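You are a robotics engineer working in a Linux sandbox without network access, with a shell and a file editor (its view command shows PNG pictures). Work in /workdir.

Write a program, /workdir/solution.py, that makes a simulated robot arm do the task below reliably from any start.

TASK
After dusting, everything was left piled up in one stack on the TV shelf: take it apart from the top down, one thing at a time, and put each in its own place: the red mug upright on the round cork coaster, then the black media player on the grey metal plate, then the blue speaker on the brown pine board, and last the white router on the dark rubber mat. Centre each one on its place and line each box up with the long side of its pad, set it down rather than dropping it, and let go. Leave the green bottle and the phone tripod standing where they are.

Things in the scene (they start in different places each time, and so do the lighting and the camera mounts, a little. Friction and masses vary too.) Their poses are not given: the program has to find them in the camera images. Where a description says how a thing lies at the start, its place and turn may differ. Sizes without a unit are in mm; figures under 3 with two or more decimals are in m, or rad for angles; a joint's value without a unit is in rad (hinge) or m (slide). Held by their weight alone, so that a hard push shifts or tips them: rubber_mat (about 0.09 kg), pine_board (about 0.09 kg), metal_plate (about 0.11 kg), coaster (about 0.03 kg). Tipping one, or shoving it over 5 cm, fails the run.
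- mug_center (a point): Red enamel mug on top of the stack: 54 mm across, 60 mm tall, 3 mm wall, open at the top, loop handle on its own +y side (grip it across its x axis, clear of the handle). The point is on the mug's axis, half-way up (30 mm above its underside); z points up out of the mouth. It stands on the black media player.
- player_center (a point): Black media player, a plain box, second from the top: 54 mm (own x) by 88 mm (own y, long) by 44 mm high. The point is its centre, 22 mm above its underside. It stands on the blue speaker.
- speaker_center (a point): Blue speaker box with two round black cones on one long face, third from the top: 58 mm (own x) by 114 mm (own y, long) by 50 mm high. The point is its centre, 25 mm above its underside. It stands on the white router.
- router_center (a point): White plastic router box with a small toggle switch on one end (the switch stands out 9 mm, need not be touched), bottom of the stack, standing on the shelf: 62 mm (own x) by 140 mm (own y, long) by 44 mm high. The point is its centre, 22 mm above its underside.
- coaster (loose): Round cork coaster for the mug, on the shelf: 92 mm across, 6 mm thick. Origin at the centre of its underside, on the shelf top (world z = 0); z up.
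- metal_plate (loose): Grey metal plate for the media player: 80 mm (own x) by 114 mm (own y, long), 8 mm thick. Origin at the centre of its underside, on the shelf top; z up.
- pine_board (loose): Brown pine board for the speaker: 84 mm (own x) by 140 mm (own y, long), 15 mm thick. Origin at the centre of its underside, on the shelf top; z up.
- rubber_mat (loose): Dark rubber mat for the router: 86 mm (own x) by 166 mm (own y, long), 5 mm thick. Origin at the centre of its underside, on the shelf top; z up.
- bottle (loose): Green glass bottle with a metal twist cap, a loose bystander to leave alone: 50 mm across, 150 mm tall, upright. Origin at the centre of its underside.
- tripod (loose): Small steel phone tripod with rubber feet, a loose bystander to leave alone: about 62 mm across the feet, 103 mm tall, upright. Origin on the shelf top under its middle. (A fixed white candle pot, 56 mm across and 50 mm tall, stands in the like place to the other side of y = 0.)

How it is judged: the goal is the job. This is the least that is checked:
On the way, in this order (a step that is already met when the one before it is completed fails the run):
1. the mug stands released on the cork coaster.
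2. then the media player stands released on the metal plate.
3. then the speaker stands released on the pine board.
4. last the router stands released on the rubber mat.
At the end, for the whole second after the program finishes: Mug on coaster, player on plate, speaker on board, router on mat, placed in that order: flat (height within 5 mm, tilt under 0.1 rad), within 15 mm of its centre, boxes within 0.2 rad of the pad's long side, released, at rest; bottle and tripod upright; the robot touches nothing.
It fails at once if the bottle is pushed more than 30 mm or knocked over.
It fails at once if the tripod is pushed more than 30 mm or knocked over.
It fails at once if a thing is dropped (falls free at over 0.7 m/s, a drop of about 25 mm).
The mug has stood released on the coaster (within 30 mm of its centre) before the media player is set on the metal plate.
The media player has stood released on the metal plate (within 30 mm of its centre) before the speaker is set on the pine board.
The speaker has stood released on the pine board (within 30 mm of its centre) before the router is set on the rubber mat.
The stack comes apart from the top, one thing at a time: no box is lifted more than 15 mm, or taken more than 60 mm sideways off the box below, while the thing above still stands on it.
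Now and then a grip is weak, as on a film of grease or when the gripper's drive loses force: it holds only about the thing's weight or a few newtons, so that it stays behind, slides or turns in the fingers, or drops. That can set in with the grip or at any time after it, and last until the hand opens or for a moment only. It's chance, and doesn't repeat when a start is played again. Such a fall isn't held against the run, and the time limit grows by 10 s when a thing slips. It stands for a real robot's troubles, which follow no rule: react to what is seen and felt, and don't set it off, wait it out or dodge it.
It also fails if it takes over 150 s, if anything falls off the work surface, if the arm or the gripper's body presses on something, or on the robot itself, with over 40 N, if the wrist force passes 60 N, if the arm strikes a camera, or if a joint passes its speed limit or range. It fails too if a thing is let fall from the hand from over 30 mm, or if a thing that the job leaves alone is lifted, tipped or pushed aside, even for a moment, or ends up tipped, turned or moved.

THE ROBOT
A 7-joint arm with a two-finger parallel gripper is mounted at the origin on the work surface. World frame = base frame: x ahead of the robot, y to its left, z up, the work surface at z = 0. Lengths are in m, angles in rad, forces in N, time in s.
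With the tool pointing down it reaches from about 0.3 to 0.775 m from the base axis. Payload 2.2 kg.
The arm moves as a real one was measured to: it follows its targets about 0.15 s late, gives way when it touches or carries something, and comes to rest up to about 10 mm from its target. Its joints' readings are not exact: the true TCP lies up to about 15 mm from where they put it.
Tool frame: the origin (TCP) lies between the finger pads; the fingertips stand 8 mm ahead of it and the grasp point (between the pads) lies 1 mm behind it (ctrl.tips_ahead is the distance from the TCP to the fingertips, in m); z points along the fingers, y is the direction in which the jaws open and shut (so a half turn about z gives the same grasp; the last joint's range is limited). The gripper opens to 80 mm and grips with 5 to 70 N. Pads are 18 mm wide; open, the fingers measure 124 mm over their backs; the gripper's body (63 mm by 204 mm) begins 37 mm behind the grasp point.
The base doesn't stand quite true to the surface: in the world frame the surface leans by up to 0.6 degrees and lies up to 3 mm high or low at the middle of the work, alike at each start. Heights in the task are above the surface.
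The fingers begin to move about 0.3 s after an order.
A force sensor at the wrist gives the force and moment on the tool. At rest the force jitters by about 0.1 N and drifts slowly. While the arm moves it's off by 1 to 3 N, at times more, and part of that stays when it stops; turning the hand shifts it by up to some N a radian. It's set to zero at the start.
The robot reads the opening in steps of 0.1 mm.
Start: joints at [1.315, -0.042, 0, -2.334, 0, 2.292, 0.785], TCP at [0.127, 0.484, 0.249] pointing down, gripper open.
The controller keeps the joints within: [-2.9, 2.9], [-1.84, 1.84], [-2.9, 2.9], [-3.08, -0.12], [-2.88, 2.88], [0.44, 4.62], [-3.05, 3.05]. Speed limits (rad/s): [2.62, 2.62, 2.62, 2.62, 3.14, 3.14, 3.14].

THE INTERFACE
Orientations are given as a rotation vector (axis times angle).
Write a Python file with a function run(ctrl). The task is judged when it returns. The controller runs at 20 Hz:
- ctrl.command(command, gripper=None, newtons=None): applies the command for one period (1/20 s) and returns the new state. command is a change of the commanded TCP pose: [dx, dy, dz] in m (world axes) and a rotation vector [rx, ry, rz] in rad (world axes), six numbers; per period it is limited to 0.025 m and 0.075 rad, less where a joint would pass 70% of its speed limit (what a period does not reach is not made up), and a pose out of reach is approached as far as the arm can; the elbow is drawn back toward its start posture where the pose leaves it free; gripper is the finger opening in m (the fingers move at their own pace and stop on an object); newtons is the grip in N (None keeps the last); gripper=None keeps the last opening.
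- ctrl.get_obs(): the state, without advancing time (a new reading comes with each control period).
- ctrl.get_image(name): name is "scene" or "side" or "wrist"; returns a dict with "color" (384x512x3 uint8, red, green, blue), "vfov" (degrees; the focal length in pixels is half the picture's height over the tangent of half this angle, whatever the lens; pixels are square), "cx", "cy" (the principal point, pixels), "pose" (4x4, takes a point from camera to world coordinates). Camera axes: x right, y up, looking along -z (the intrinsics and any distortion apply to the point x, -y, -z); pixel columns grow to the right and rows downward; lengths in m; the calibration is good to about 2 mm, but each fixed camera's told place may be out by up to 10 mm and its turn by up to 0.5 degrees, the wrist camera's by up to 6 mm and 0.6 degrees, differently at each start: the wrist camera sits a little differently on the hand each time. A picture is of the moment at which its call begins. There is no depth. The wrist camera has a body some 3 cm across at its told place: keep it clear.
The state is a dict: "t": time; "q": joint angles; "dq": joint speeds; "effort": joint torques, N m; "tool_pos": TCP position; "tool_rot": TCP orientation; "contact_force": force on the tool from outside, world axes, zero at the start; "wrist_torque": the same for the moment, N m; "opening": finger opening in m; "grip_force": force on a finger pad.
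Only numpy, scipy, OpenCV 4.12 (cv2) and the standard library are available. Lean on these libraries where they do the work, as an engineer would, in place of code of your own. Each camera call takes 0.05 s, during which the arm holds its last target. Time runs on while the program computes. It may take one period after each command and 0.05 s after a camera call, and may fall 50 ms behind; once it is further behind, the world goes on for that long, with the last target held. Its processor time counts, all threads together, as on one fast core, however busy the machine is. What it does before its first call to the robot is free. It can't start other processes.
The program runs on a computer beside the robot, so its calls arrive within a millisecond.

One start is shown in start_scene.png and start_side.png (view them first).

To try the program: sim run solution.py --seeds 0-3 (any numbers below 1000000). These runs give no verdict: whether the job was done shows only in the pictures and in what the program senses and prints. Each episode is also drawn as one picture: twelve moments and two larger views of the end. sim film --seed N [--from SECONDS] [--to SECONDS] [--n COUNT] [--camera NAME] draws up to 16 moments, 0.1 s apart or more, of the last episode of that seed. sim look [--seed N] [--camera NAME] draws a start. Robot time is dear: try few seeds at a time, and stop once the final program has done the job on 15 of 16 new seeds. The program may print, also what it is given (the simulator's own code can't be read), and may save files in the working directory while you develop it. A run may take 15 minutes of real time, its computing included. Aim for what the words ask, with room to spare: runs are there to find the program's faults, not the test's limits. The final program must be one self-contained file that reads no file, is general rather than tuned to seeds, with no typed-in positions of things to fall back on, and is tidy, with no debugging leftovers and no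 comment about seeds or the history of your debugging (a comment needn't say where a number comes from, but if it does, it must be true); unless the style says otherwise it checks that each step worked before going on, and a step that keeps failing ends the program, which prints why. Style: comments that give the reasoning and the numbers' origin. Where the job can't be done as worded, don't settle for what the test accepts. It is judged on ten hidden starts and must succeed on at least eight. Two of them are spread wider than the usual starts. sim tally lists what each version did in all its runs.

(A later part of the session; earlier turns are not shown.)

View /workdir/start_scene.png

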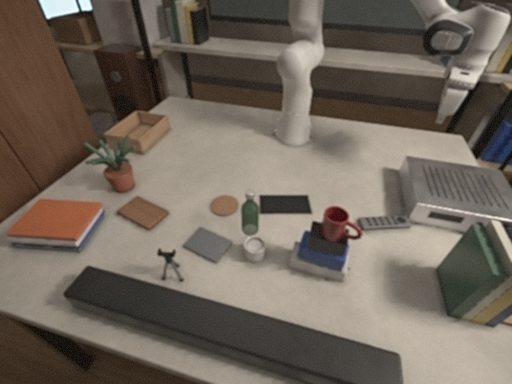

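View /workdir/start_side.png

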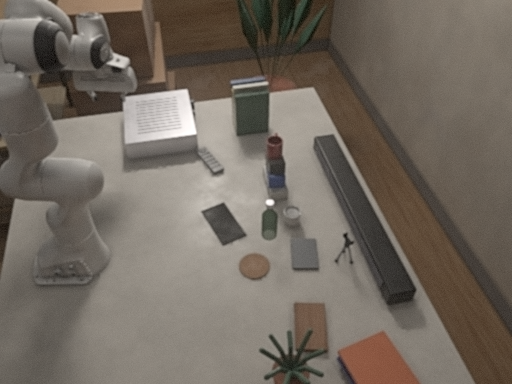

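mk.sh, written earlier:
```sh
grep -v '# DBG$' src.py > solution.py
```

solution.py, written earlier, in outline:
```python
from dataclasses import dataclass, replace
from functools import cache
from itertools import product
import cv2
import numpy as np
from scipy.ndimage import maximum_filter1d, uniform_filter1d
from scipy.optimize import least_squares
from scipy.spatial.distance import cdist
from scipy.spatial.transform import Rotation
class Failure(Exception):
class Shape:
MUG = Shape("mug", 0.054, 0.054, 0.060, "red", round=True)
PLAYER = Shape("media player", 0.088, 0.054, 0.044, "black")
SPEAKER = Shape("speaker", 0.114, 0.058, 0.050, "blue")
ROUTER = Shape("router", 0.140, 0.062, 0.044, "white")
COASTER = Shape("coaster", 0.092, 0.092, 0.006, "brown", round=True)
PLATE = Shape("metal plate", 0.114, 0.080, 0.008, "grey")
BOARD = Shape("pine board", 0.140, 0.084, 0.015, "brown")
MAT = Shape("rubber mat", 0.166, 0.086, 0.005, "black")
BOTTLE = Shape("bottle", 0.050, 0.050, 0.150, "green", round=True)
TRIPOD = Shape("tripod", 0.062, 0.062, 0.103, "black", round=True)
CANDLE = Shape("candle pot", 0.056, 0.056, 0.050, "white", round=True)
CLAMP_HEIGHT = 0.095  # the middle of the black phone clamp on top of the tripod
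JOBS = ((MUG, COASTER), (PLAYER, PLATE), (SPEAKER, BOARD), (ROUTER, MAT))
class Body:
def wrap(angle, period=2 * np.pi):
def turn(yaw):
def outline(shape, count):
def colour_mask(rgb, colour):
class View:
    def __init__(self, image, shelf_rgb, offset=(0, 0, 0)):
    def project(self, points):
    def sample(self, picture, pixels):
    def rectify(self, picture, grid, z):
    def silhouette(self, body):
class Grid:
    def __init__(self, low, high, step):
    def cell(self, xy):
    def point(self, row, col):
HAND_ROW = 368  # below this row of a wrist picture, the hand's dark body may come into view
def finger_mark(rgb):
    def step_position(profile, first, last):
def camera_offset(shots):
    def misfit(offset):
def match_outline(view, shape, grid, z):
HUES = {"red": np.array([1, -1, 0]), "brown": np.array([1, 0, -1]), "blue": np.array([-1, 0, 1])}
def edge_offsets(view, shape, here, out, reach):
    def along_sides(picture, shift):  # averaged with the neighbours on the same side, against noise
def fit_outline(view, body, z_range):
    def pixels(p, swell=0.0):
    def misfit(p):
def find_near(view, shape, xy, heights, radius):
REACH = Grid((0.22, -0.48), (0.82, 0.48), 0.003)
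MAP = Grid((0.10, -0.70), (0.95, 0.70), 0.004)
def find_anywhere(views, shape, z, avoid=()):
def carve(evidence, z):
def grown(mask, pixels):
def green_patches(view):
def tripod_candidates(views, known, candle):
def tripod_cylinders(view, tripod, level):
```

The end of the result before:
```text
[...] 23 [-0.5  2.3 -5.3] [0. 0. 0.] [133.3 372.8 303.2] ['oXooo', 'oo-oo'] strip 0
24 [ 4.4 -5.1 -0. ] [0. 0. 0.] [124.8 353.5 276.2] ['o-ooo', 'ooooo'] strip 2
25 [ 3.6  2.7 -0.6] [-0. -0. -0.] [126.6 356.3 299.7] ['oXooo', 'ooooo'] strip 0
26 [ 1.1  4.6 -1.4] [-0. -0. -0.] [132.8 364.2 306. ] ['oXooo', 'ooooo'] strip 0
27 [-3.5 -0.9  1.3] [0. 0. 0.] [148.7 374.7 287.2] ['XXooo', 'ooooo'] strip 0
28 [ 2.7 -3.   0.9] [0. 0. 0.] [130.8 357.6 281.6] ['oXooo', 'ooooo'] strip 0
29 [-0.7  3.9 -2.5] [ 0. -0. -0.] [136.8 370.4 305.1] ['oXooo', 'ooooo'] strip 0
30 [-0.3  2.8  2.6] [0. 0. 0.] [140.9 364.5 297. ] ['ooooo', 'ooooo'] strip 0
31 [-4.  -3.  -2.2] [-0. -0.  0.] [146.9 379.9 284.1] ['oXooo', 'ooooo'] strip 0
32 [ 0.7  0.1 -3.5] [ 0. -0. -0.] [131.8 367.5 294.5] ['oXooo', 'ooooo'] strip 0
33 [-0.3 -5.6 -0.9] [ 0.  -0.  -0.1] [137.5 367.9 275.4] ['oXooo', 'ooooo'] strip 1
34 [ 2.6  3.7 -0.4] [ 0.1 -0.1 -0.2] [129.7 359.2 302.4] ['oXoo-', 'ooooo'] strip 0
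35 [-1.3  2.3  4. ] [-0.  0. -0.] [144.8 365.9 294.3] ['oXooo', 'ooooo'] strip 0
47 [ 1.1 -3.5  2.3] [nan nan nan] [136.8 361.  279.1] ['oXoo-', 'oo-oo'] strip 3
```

```bash
cd /workdir && python3 - <<'E' 2>&1 | grep -v TRIPOD
import pickle,glob,numpy as np,cv2,src,old_src
np.set_printoptions(precision=1,suppress=True,linewidth=200)
for n in list(range(14,36))+[47]:
    D=pickle.load(open(f'data/run{n}.pkl','rb'))
    sh=[(im,o) for k,im,o in D['img'] if k=='wrist'][:5]
    fx=[im for k,im,o in D['img'] if k!='wrist'][:2]
    R=[]
    for M in (src,old_src):
        class C:
            def get_obs(s): return sh[0][1]
        j=M.Job(C()); j.say=lambda t:None
        try: j.map_shelf(fx,sh)
        except Exception as e: print(n,e); continue
        R.append((np.array([b.top for b in j.bodies.values()]+[j.tripods[0].top]),len(j.clutter)))
    if len(R)==2: print(n,np.abs(R[0][0]-R[1][0]).max()*1e3,R[0][1],R[1][1])
    else: print(R[0][0]*1e3)
E
bash mk.sh; python3 -m pyflakes solution.py; awk 'length>120' solution.py; sim run solution.py --seeds 47-51 | tee f3.txt; sim tally | tail -1
```

```text
14 0.0 479 479
15 0.0 391 391
16 0.0 441 441
17 0.0 400 400
18 0.0 608 608
19 3.0000000000000027 425 425
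20 0.0 366 366
21 0.0 396 396
22 3.0000000000000027 407 407
23 0.0 450 450
24 0.24979591836737924 402 402
25 0.0 465 465
26 0.0 553 552
27 0.0 375 375
28 3.0000000000000027 352 352
29 0.3842364532019582 469 469
30 0.7886524822695584 473 473
31 3.0000000000000027 353 353
32 0.0 415 415
33 6.000000000000005 361 362
34 9.000000000000007 444 442
35 0.0 517 517
47 the wrist camera does not show the fingers
[[ 388.  -213.   198. ]
 [ 601.   168.     5. ]
 [ 478.    99.    15. ]
 [ 493.  -354.     6. ]
 [ 655.   -42.     8. ]
 [ 427.   -51.   150. ]
 [ 724.   174.    50. ]
 [ 388.  -213.   138. ]
 [ 388.  -213.    94. ]
 [ 388.  -213.    44. ]
 [ 673.5 -154.5  103. ]]
seed 47: ran (85.9 s, 2.5 s of it while the program computed)
  peaks (forces smoothed over 0.04 s; joint_speed as a share of its limit): {'wrist_N': 5.94, 'joint_speed': 0.44}
  printed:
      31.8 s  the mug is on the coaster, 1.3 mm and 0.000 rad off
      50.6 s  the media player is on the metal plate, 2.3 mm and 0.001 rad off
      67.7 s  the speaker is on the pine board, 1.9 mm and 0.004 rad off
      84.5 s  the router is on the rubber mat, 1.4 mm and 0.002 rad off
      84.5 s  done
seed 48: ran (85.56 s, 2.51 s of it while the program computed)
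  peaks (forces smoothed over 0.04 s; joint_speed as a share of its limit): {'wrist_N': 6.71, 'joint_speed': 0.5}
  printed:
      28.9 s  the mug is on the coaster, 1.9 mm and 0.000 rad off
      47.4 s  the media player is on the metal plate, 2.2 mm and 0.001 rad off
      66.7 s  the speaker is on the pine board, 1.5 mm and 0.007 rad off
      84.2 s  the router is on the rubber mat, 1.6 mm and 0.004 rad off
      84.2 s  done
seed 49: ran (93.17 s, 2.27 s of it while the program computed)
  peaks (forces smoothed over 0.04 s; joint_speed as a share of its limit): {'wrist_N': 6.87, 'joint_speed': 0.71}
  printed:
      33.2 s  the mug is on the coaster, 6.1 mm and 0.000 rad off
      54.8 s  the media player is on the metal plate, 5.0 mm and 0.007 rad off
      72.9 s  the speaker is on the pine board, 2.0 mm and 0.006 rad off
      91.8 s  the router is on the rubber mat, 2.5 mm and 0.005 rad off
      91.8 s  done
seed 50: ran (88.54 s, 2.09 s of it while the program computed)
  peaks (forces smoothed over 0.04 s; joint_speed as a share of its limit): {'wrist_N': 5.76, 'joint_speed': 0.65}
  printed:
      31.4 s  the mug is on the coaster, 0.3 mm and 0.000 rad off
      50.7 s  the media player is on the metal plate, 2.9 mm and 0.013 rad off
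      67.2 s  the speaker is on the pine board, 2.3 mm and 0.005 rad off
      87.2 s  the router is on the rubber mat, 4.1 mm and 0.000 rad off
      87.2 s  done
seed 51: ran (87.27 s, 2.52 s of it while the program computed)
  peaks (forces smoothed over 0.04 s; joint_speed as a share of its limit): {'wrist_N': 4.76, 'joint_speed': 0.49}
  printed:
      30.5 s  the mug is on the coaster, 1.3 mm and 0.000 rad off
      50.9 s  the media player is on the metal plate, 3.0 mm and 0.017 rad off
      66.4 s  the speaker is on the pine board, 2.5 mm and 0.007 rad off
      85.9 s  the router is on the rubber mat, 2.9 mm and 0.011 rad off
      85.9 s  done
seed 47 drawn, picture: /workdir/pics/film_65_47.png
seed 48 drawn, picture: /workdir/pics/film_65_48.png
seed 49 drawn, picture: /workdir/pics/film_65_49.png
seed 50 drawn, picture: /workdir/pics/film_65_50.png
seed 51 drawn, picture: /workdir/pics/film_65_51.png
5 run
version 14, solution.py as it stands: 5 runs, on seeds 47-51; peak wrist force 7 N, highest fall 0 mm, largest shift of a thing to be left alone 0 mm
```

```bash
cd /workdir && sim run solution.py --seeds 52-55 | tee f4.txt; sim tally | tail -1
```

```text
seed 52: ran (84.26 s, 2.61 s of it while the program computed)
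  peaks (forces smoothed over 0.04 s; joint_speed as a share of its limit): {'wrist_N': 5.06, 'joint_speed': 0.49}
  printed:
      30.8 s  the mug is on the coaster, 5.3 mm and 0.000 rad off
      47.8 s  the media player is on the metal plate, 0.9 mm and 0.009 rad off
      63.9 s  the speaker is on the pine board, 1.5 mm and 0.006 rad off
      82.9 s  the router is on the rubber mat, 1.5 mm and 0.010 rad off
      82.9 s  done
seed 53: ran (85.92 s, 2.62 s of it while the program computed)
  peaks (forces smoothed over 0.04 s; joint_speed as a share of its limit): {'wrist_N': 8.78, 'joint_speed': 0.69}
  printed:
      30.4 s  the mug is on the coaster, 1.7 mm and 0.000 rad off
      50.0 s  the media player is on the metal plate, 2.9 mm and 0.003 rad off
      69.5 s  the speaker is on the pine board, 0.3 mm and 0.007 rad off
      84.6 s  the router is on the rubber mat, 3.1 mm and 0.007 rad off
      84.6 s  done
seed 54: ran (90.21 s, 2.41 s of it while the program computed)
  peaks (forces smoothed over 0.04 s; joint_speed as a share of its limit): {'wrist_N': 6.76, 'joint_speed': 0.69}
  printed:
      30.4 s  the mug is on the coaster, 2.0 mm and 0.000 rad off
      49.4 s  the media player touched down early; seating it
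      54.7 s  the media player is on the metal plate, 5.7 mm and 0.017 rad off
      71.9 s  the speaker is on the pine board, 2.7 mm and 0.003 rad off
      88.9 s  the router is on the rubber mat, 1.6 mm and 0.004 rad off
      88.9 s  done
seed 55: ran (94.43 s, 2.33 s of it while the program computed)
  peaks (forces smoothed over 0.04 s; joint_speed as a share of its limit): {'wrist_N': 6.94, 'joint_speed': 0.5}
  printed:
      23.2 s  the grip on the mug is weak; putting it back to grip it anew
      42.0 s  the mug is on the coaster, 1.1 mm and 0.000 rad off
      59.4 s  the media player is on the metal plate, 2.6 mm and 0.003 rad off
      75.1 s  the speaker is on the pine board, 2.8 mm and 0.005 rad off
      93.1 s  the router is on the rubber mat, 1.1 mm and 0.002 rad off
      93.1 s  done
seed 52 drawn, picture: /workdir/pics/film_69_52.png
seed 53 drawn, picture: /workdir/pics/film_69_53.png
seed 54 drawn, picture: /workdir/pics/film_69_54.png
seed 55 drawn, picture: /workdir/pics/film_69_55.png
4 run
version 14, solution.py as it stands: 9 runs, on seeds 47-55; peak wrist force 9 N, highest fall 0 mm, largest shift of a thing to be left alone 0 mm
```

```bash
cd /workdir && sim run solution.py --seeds 56-59 | tee f5.txt; sim tally | tail -1
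```

```text
seed 56: ran (90.87 s, 2.52 s of it while the program computed)
  peaks (forces smoothed over 0.04 s; joint_speed as a share of its limit): {'wrist_N': 5.99, 'joint_speed': 0.7}
  printed:
      31.0 s  the mug is on the coaster, 0.1 mm and 0.000 rad off
      49.2 s  the media player is on the metal plate, 4.7 mm and 0.002 rad off
      68.8 s  the speaker is on the pine board, 2.1 mm and 0.002 rad off
      89.5 s  the router is on the rubber mat, 4.7 mm and 0.013 rad off
      89.5 s  done
seed 57: ran (82.32 s, 2.97 s of it while the program computed)
  peaks (forces smoothed over 0.04 s; joint_speed as a share of its limit): {'wrist_N': 6.19, 'joint_speed': 0.48}
  printed:
      30.1 s  the mug is on the coaster, 0.3 mm and 0.000 rad off
      46.0 s  the media player is on the metal plate, 1.0 mm and 0.008 rad off
      60.9 s  the speaker is on the pine board, 0.5 mm and 0.014 rad off
      81.0 s  the router is on the rubber mat, 1.4 mm and 0.011 rad off
      81.0 s  done
seed 58: ran (95.39 s, 2.49 s of it while the program computed)
  peaks (forces smoothed over 0.04 s; joint_speed as a share of its limit): {'wrist_N': 6.25, 'joint_speed': 0.65}
  printed:
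      26.8 s  the mug is on the coaster, 0.6 mm and 0.000 rad off
      45.5 s  the media player is on the metal plate, 2.5 mm and 0.004 rad off
      57.2 s  the speaker stayed behind
      74.6 s  the speaker is on the pine board, 0.8 mm and 0.008 rad off
      94.0 s  the router is on the rubber mat, 3.5 mm and 0.014 rad off
      94.0 s  done
seed 59: ran (87.87 s, 2.37 s of it while the program computed)
  peaks (forces smoothed over 0.04 s; joint_speed as a share of its limit): {'wrist_N': 6.05, 'joint_speed': 0.62}
  printed:
      28.3 s  the mug is on the coaster, 2.1 mm and 0.000 rad off
      45.9 s  the media player is on the metal plate, 3.4 mm and 0.011 rad off
      66.0 s  the speaker is on the pine board, 4.1 mm and 0.001 rad off
      86.5 s  the router is on the rubber mat, 1.2 mm and 0.001 rad off
      86.5 s  done
seed 56 drawn, picture: /workdir/pics/film_73_56.png
seed 57 drawn, picture: /workdir/pics/film_73_57.png
seed 58 drawn, picture: /workdir/pics/film_73_58.png
seed 59 drawn, picture: /workdir/pics/film_73_59.png
4 run
version 14, solution.py as it stands: 13 runs, on seeds 47-59; peak wrist force 9 N, highest fall 1 mm, largest shift of a thing to be left alone 0 mm
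```

```bash
cd /workdir && sim run solution.py --seeds 60-63 | tee f6.txt; sim tally | tail -1; python3 - <<'E'
import cv2,glob,numpy as np
T=[]
for s in range(48,64):
    f=sorted(glob.glob(f'pics/film_*_{s}.png'),key=lambda f:int(f.split('_')[1]))[-1]
    im=cv2.imread(f)[675:,600:]
    im=cv2.resize(im[40:450,100:560],(460,410)); cv2.putText(im,str(s),(5,30),0,1,(0,255,255),2); T.append(im)
cv2.imwrite('m.png',np.vstack([np.hstack(T[i:i+4]) for i in range(0,16,4)]))
E
```

View /workdir/m.png

```text
seed 60: ran (90.28 s, 2.23 s of it while the program computed)
  peaks (forces smoothed over 0.04 s; joint_speed as a share of its limit): {'wrist_N': 4.62, 'joint_speed': 0.55}
  printed:
      30.9 s  the mug is on the coaster, 1.9 mm and 0.000 rad off
      51.1 s  the media player is on the metal plate, 3.8 mm and 0.005 rad off
      68.0 s  the speaker is on the pine board, 0.5 mm and 0.001 rad off
      88.9 s  the router is on the rubber mat, 2.7 mm and 0.002 rad off
      88.9 s  done
seed 61: ran (88.61 s, 2.16 s of it while the program computed)
  peaks (forces smoothed over 0.04 s; joint_speed as a share of its limit): {'wrist_N': 5.91, 'joint_speed': 0.66}
  printed:
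      33.3 s  the mug is on the coaster, 0.8 mm and 0.000 rad off
      55.2 s  the media player is on the metal plate, 4.5 mm and 0.004 rad off
      71.4 s  the speaker is on the pine board, 1.5 mm and 0.004 rad off
      87.3 s  the router is on the rubber mat, 0.9 mm and 0.012 rad off
      87.3 s  done
seed 62: ran (85.87 s, 1.97 s of it while the program computed)
  peaks (forces smoothed over 0.04 s; joint_speed as a share of its limit): {'wrist_N': 5.38, 'joint_speed': 0.44}
  printed:
      32.3 s  the mug is on the coaster, 0.7 mm and 0.000 rad off
      49.9 s  the media player is on the metal plate, 4.0 mm and 0.001 rad off
      65.5 s  the speaker is on the pine board, 0.6 mm and 0.001 rad off
      84.5 s  the router is on the rubber mat, 0.9 mm and 0.003 rad off
      84.5 s  done
seed 63: ran (96.73 s, 2.68 s of it while the program computed)
  peaks (forces smoothed over 0.04 s; joint_speed as a share of its limit): {'wrist_N': 5.12, 'joint_speed': 0.62}
  printed:
      32.0 s  the mug is on the coaster, 2.2 mm and 0.000 rad off
      42.3 s  the media player stayed behind
      60.0 s  the media player is on the metal plate, 3.1 mm and 0.001 rad off
      76.3 s  the speaker is on the pine board, 2.8 mm and 0.001 rad off
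      95.4 s  the router is on the rubber mat, 0.2 mm and 0.003 rad off
      95.4 s  done
seed 60 drawn, picture: /workdir/pics/film_77_60.png
seed 61 drawn, picture: /workdir/pics/film_77_61.png
seed 62 drawn, picture: /workdir/pics/film_77_62.png
seed 63 drawn, picture: /workdir/pics/film_77_63.png
4 run
version 14, solution.py as it stands: 17 runs, on seeds 47-63; peak wrist force 9 N, highest fall 1 mm, largest shift of a thing to be left alone 0 mm
```

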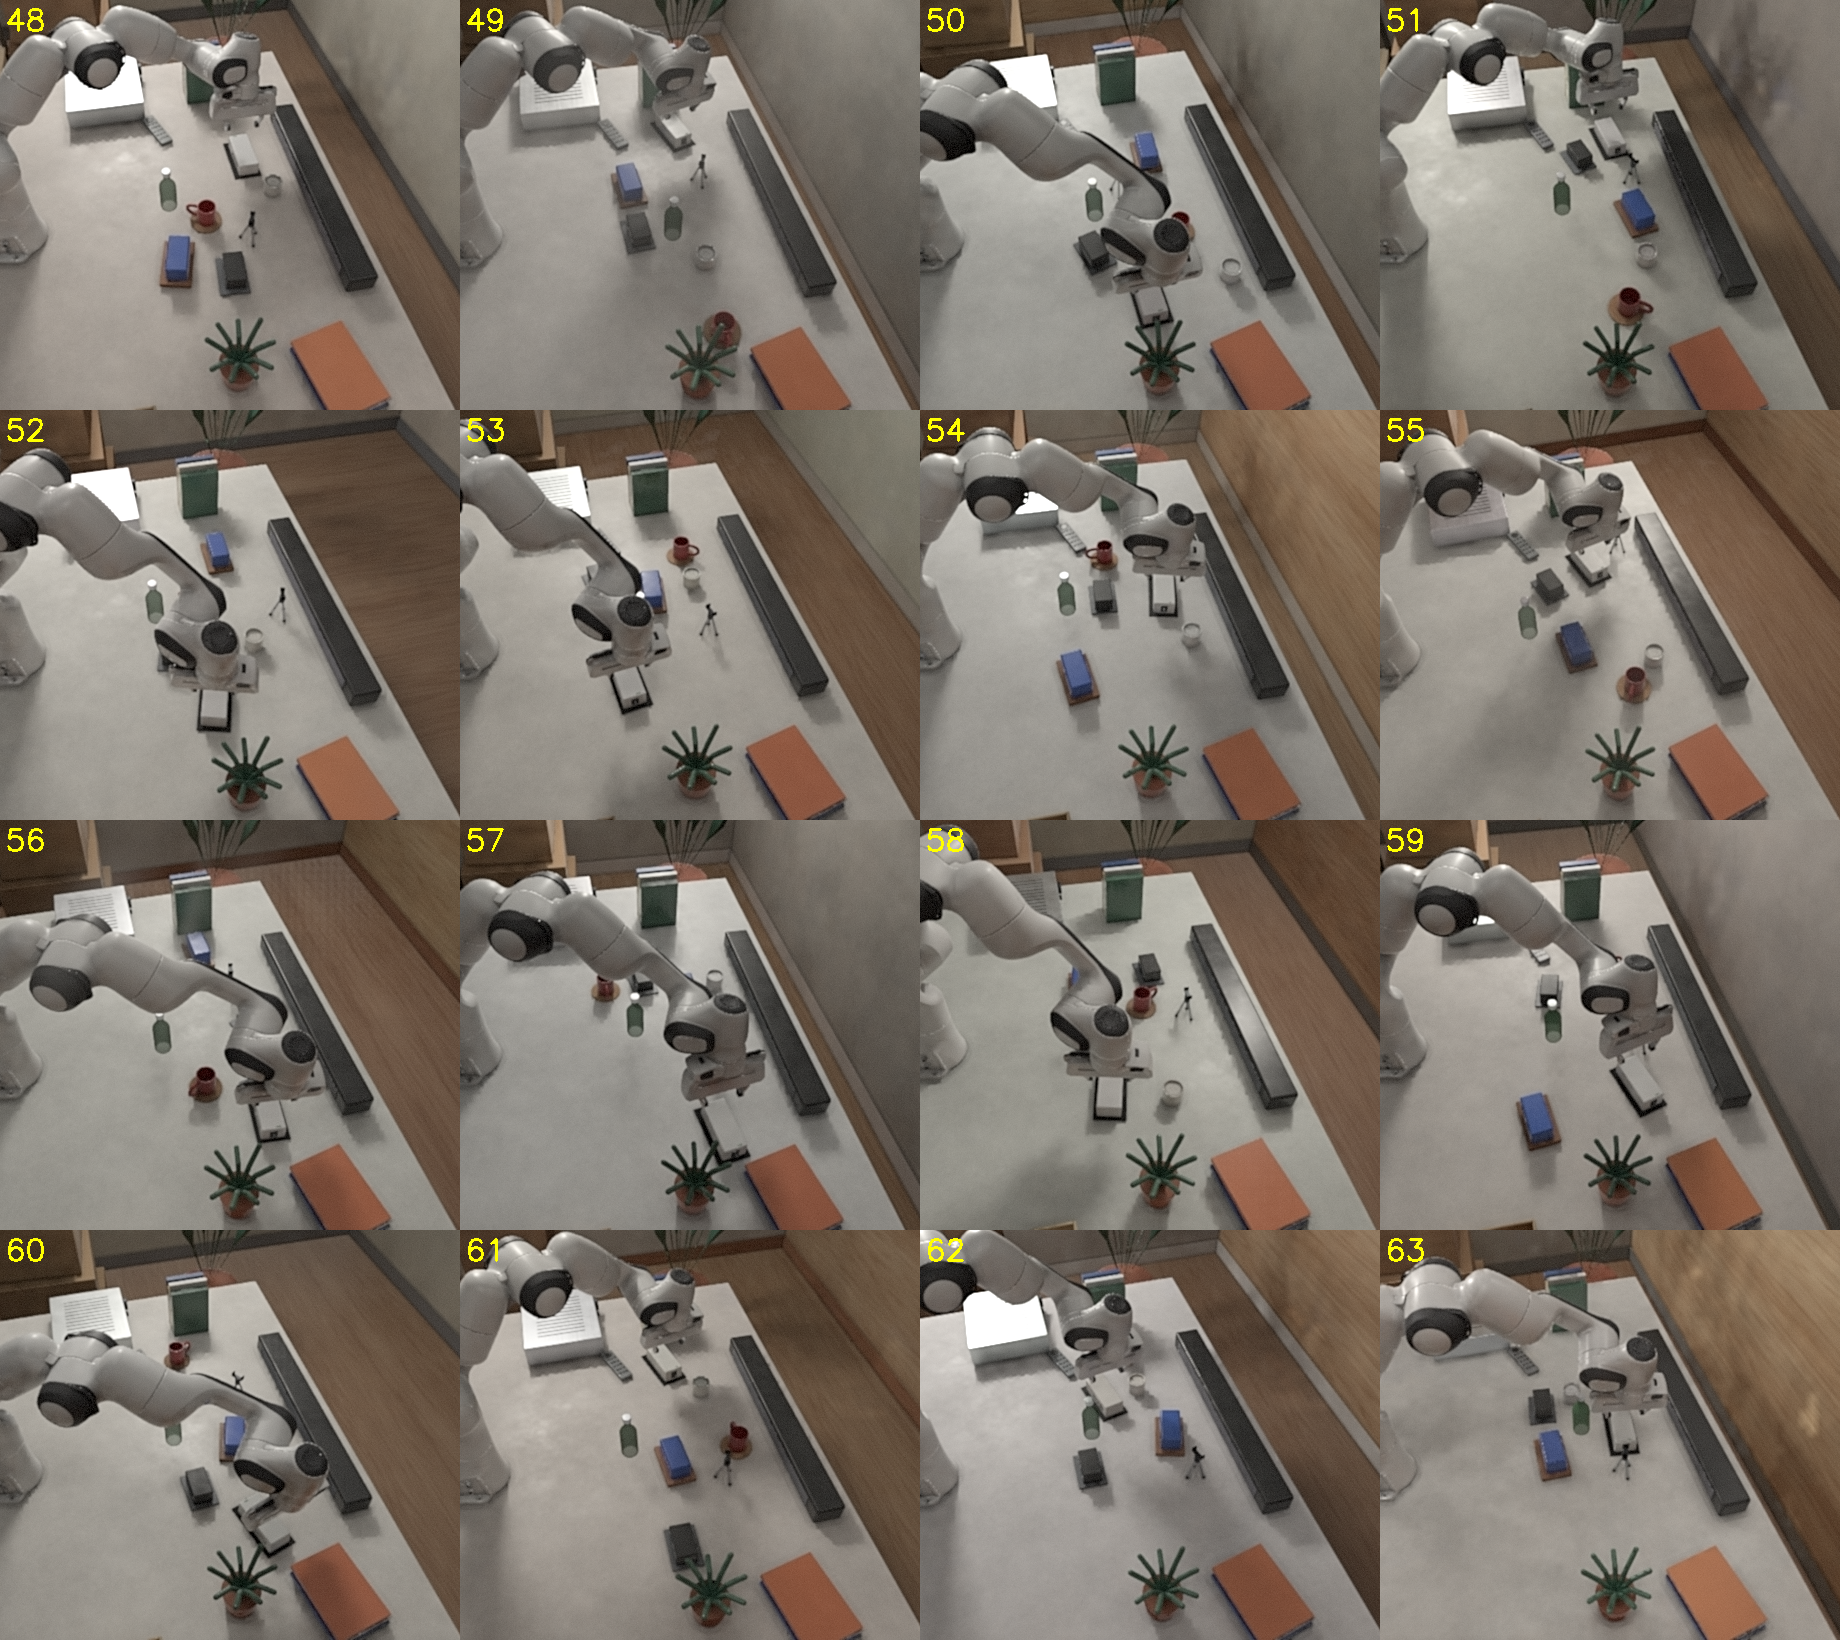

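```bash
cd /workdir && python3 - <<'E'
import cv2,glob,numpy as np
T=[]
for s in range(48,64):
    f=sorted(glob.glob(f'pics/film_*_{s}.png'),key=lambda f:int(f.split('_')[1]))[-1]
    im=cv2.imread(f)[450:675,900:1200]
    im=cv2.resize(im[55:195,45:265],(484,308),interpolation=cv2.INTER_CUBIC); cv2.putText(im,str(s),(5,30),0,1,(0,255,255),2); T.append(im)
cv2.imwrite('m.png',np.vstack([np.hstack(T[i:i+4]) for i in range(0,16,4)]))
E
grep -n -i -E 'DBG|seed|debug|open\(|pickle|print\(' solution.py; grep -n ^import solution.py; grep -n ^from solution.py; python3 - <<'E'
import re
t=''.join(open(f'/workdir/f{i}.txt').read() for i in range(3,7))
t=t[t.index('seed 48: ran'):]
o=[(float(a),float(b)) for a,b in re.findall(r'([\d.]+) mm and ([\d.]+) rad',t)]
print(len(o),max(x[0] for x in o),max(x[1] for x in o),sorted(float(x) for x in re.findall(r'ran \(([\d.]+)',t)))
E
sim tally | tail -4
```

View /workdir/m.png

```text
769:        print(f"{self.arm.state['t']:6.1f} s  {text}")
16:import cv2
17:import numpy as np
12:from dataclasses import dataclass, replace
13:from functools import cache
14:from itertools import product
18:from scipy.ndimage import maximum_filter1d, uniform_filter1d
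19:from scipy.optimize import least_squares
20:from scipy.spatial.distance import cdist
21:from scipy.spatial.transform import Rotation
64 6.1 0.017 [82.32, 84.26, 85.56, 85.87, 85.92, 87.27, 87.87, 88.54, 88.61, 90.21, 90.28, 90.87, 93.17, 94.43, 95.39, 96.73]
version 11, dev.py: 2 runs, on seeds 15,25; peak wrist force 6 N, highest fall 0 mm, largest shift of a thing to be left alone 0 mm
version 12, solution.py: 8 runs, on seeds 40-47; peak wrist force 12 N, highest fall 0 mm, largest shift of a thing to be left alone 0 mm
version 13, dev.py: 1 runs, on seeds 47; peak wrist force 2 N, highest fall 0 mm, largest shift of a thing to be left alone 0 mm
version 14, solution.py as it stands: 17 runs, on seeds 47-63; peak wrist force 9 N, highest fall 1 mm, largest shift of a thing to be left alone 0 mm
```

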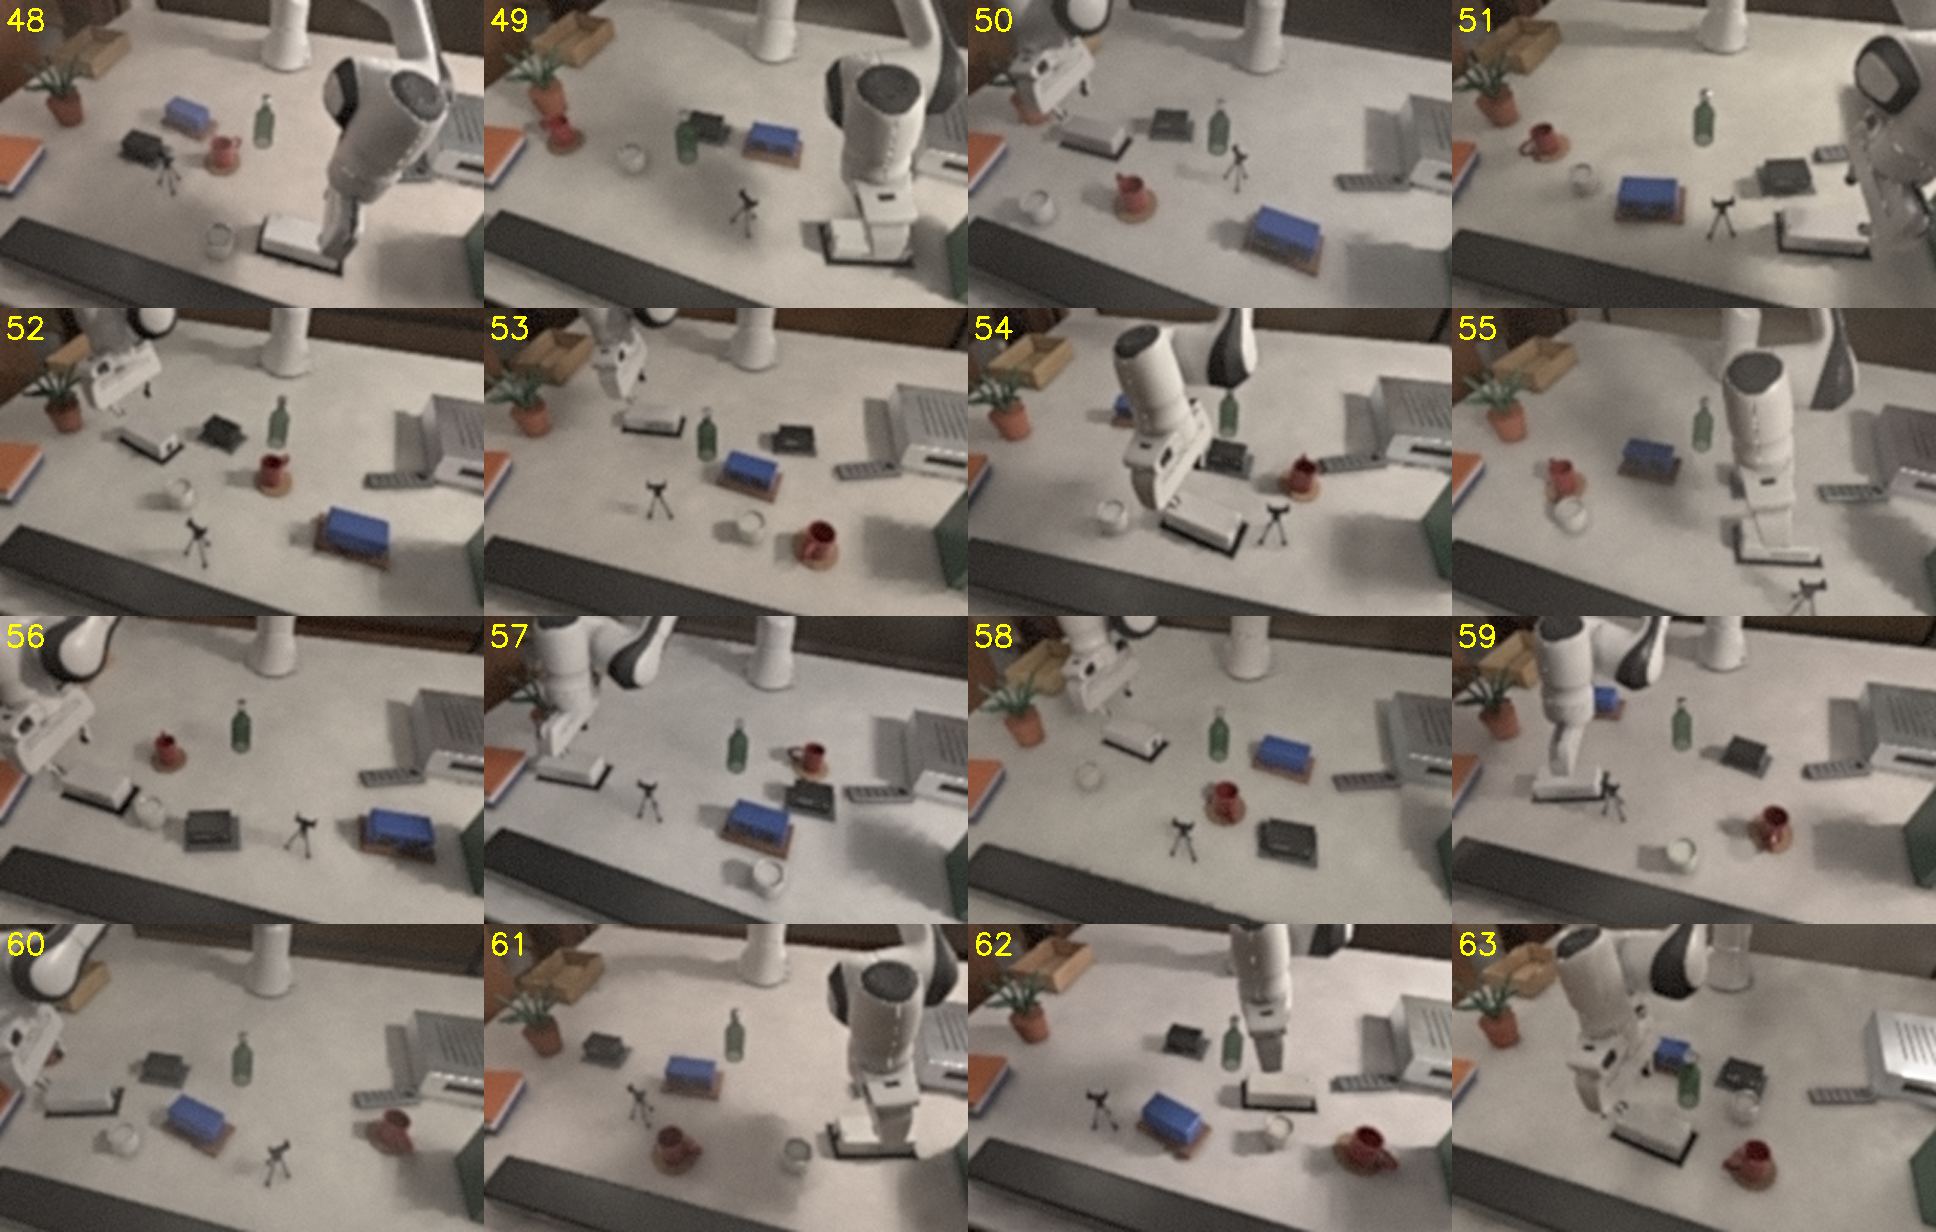

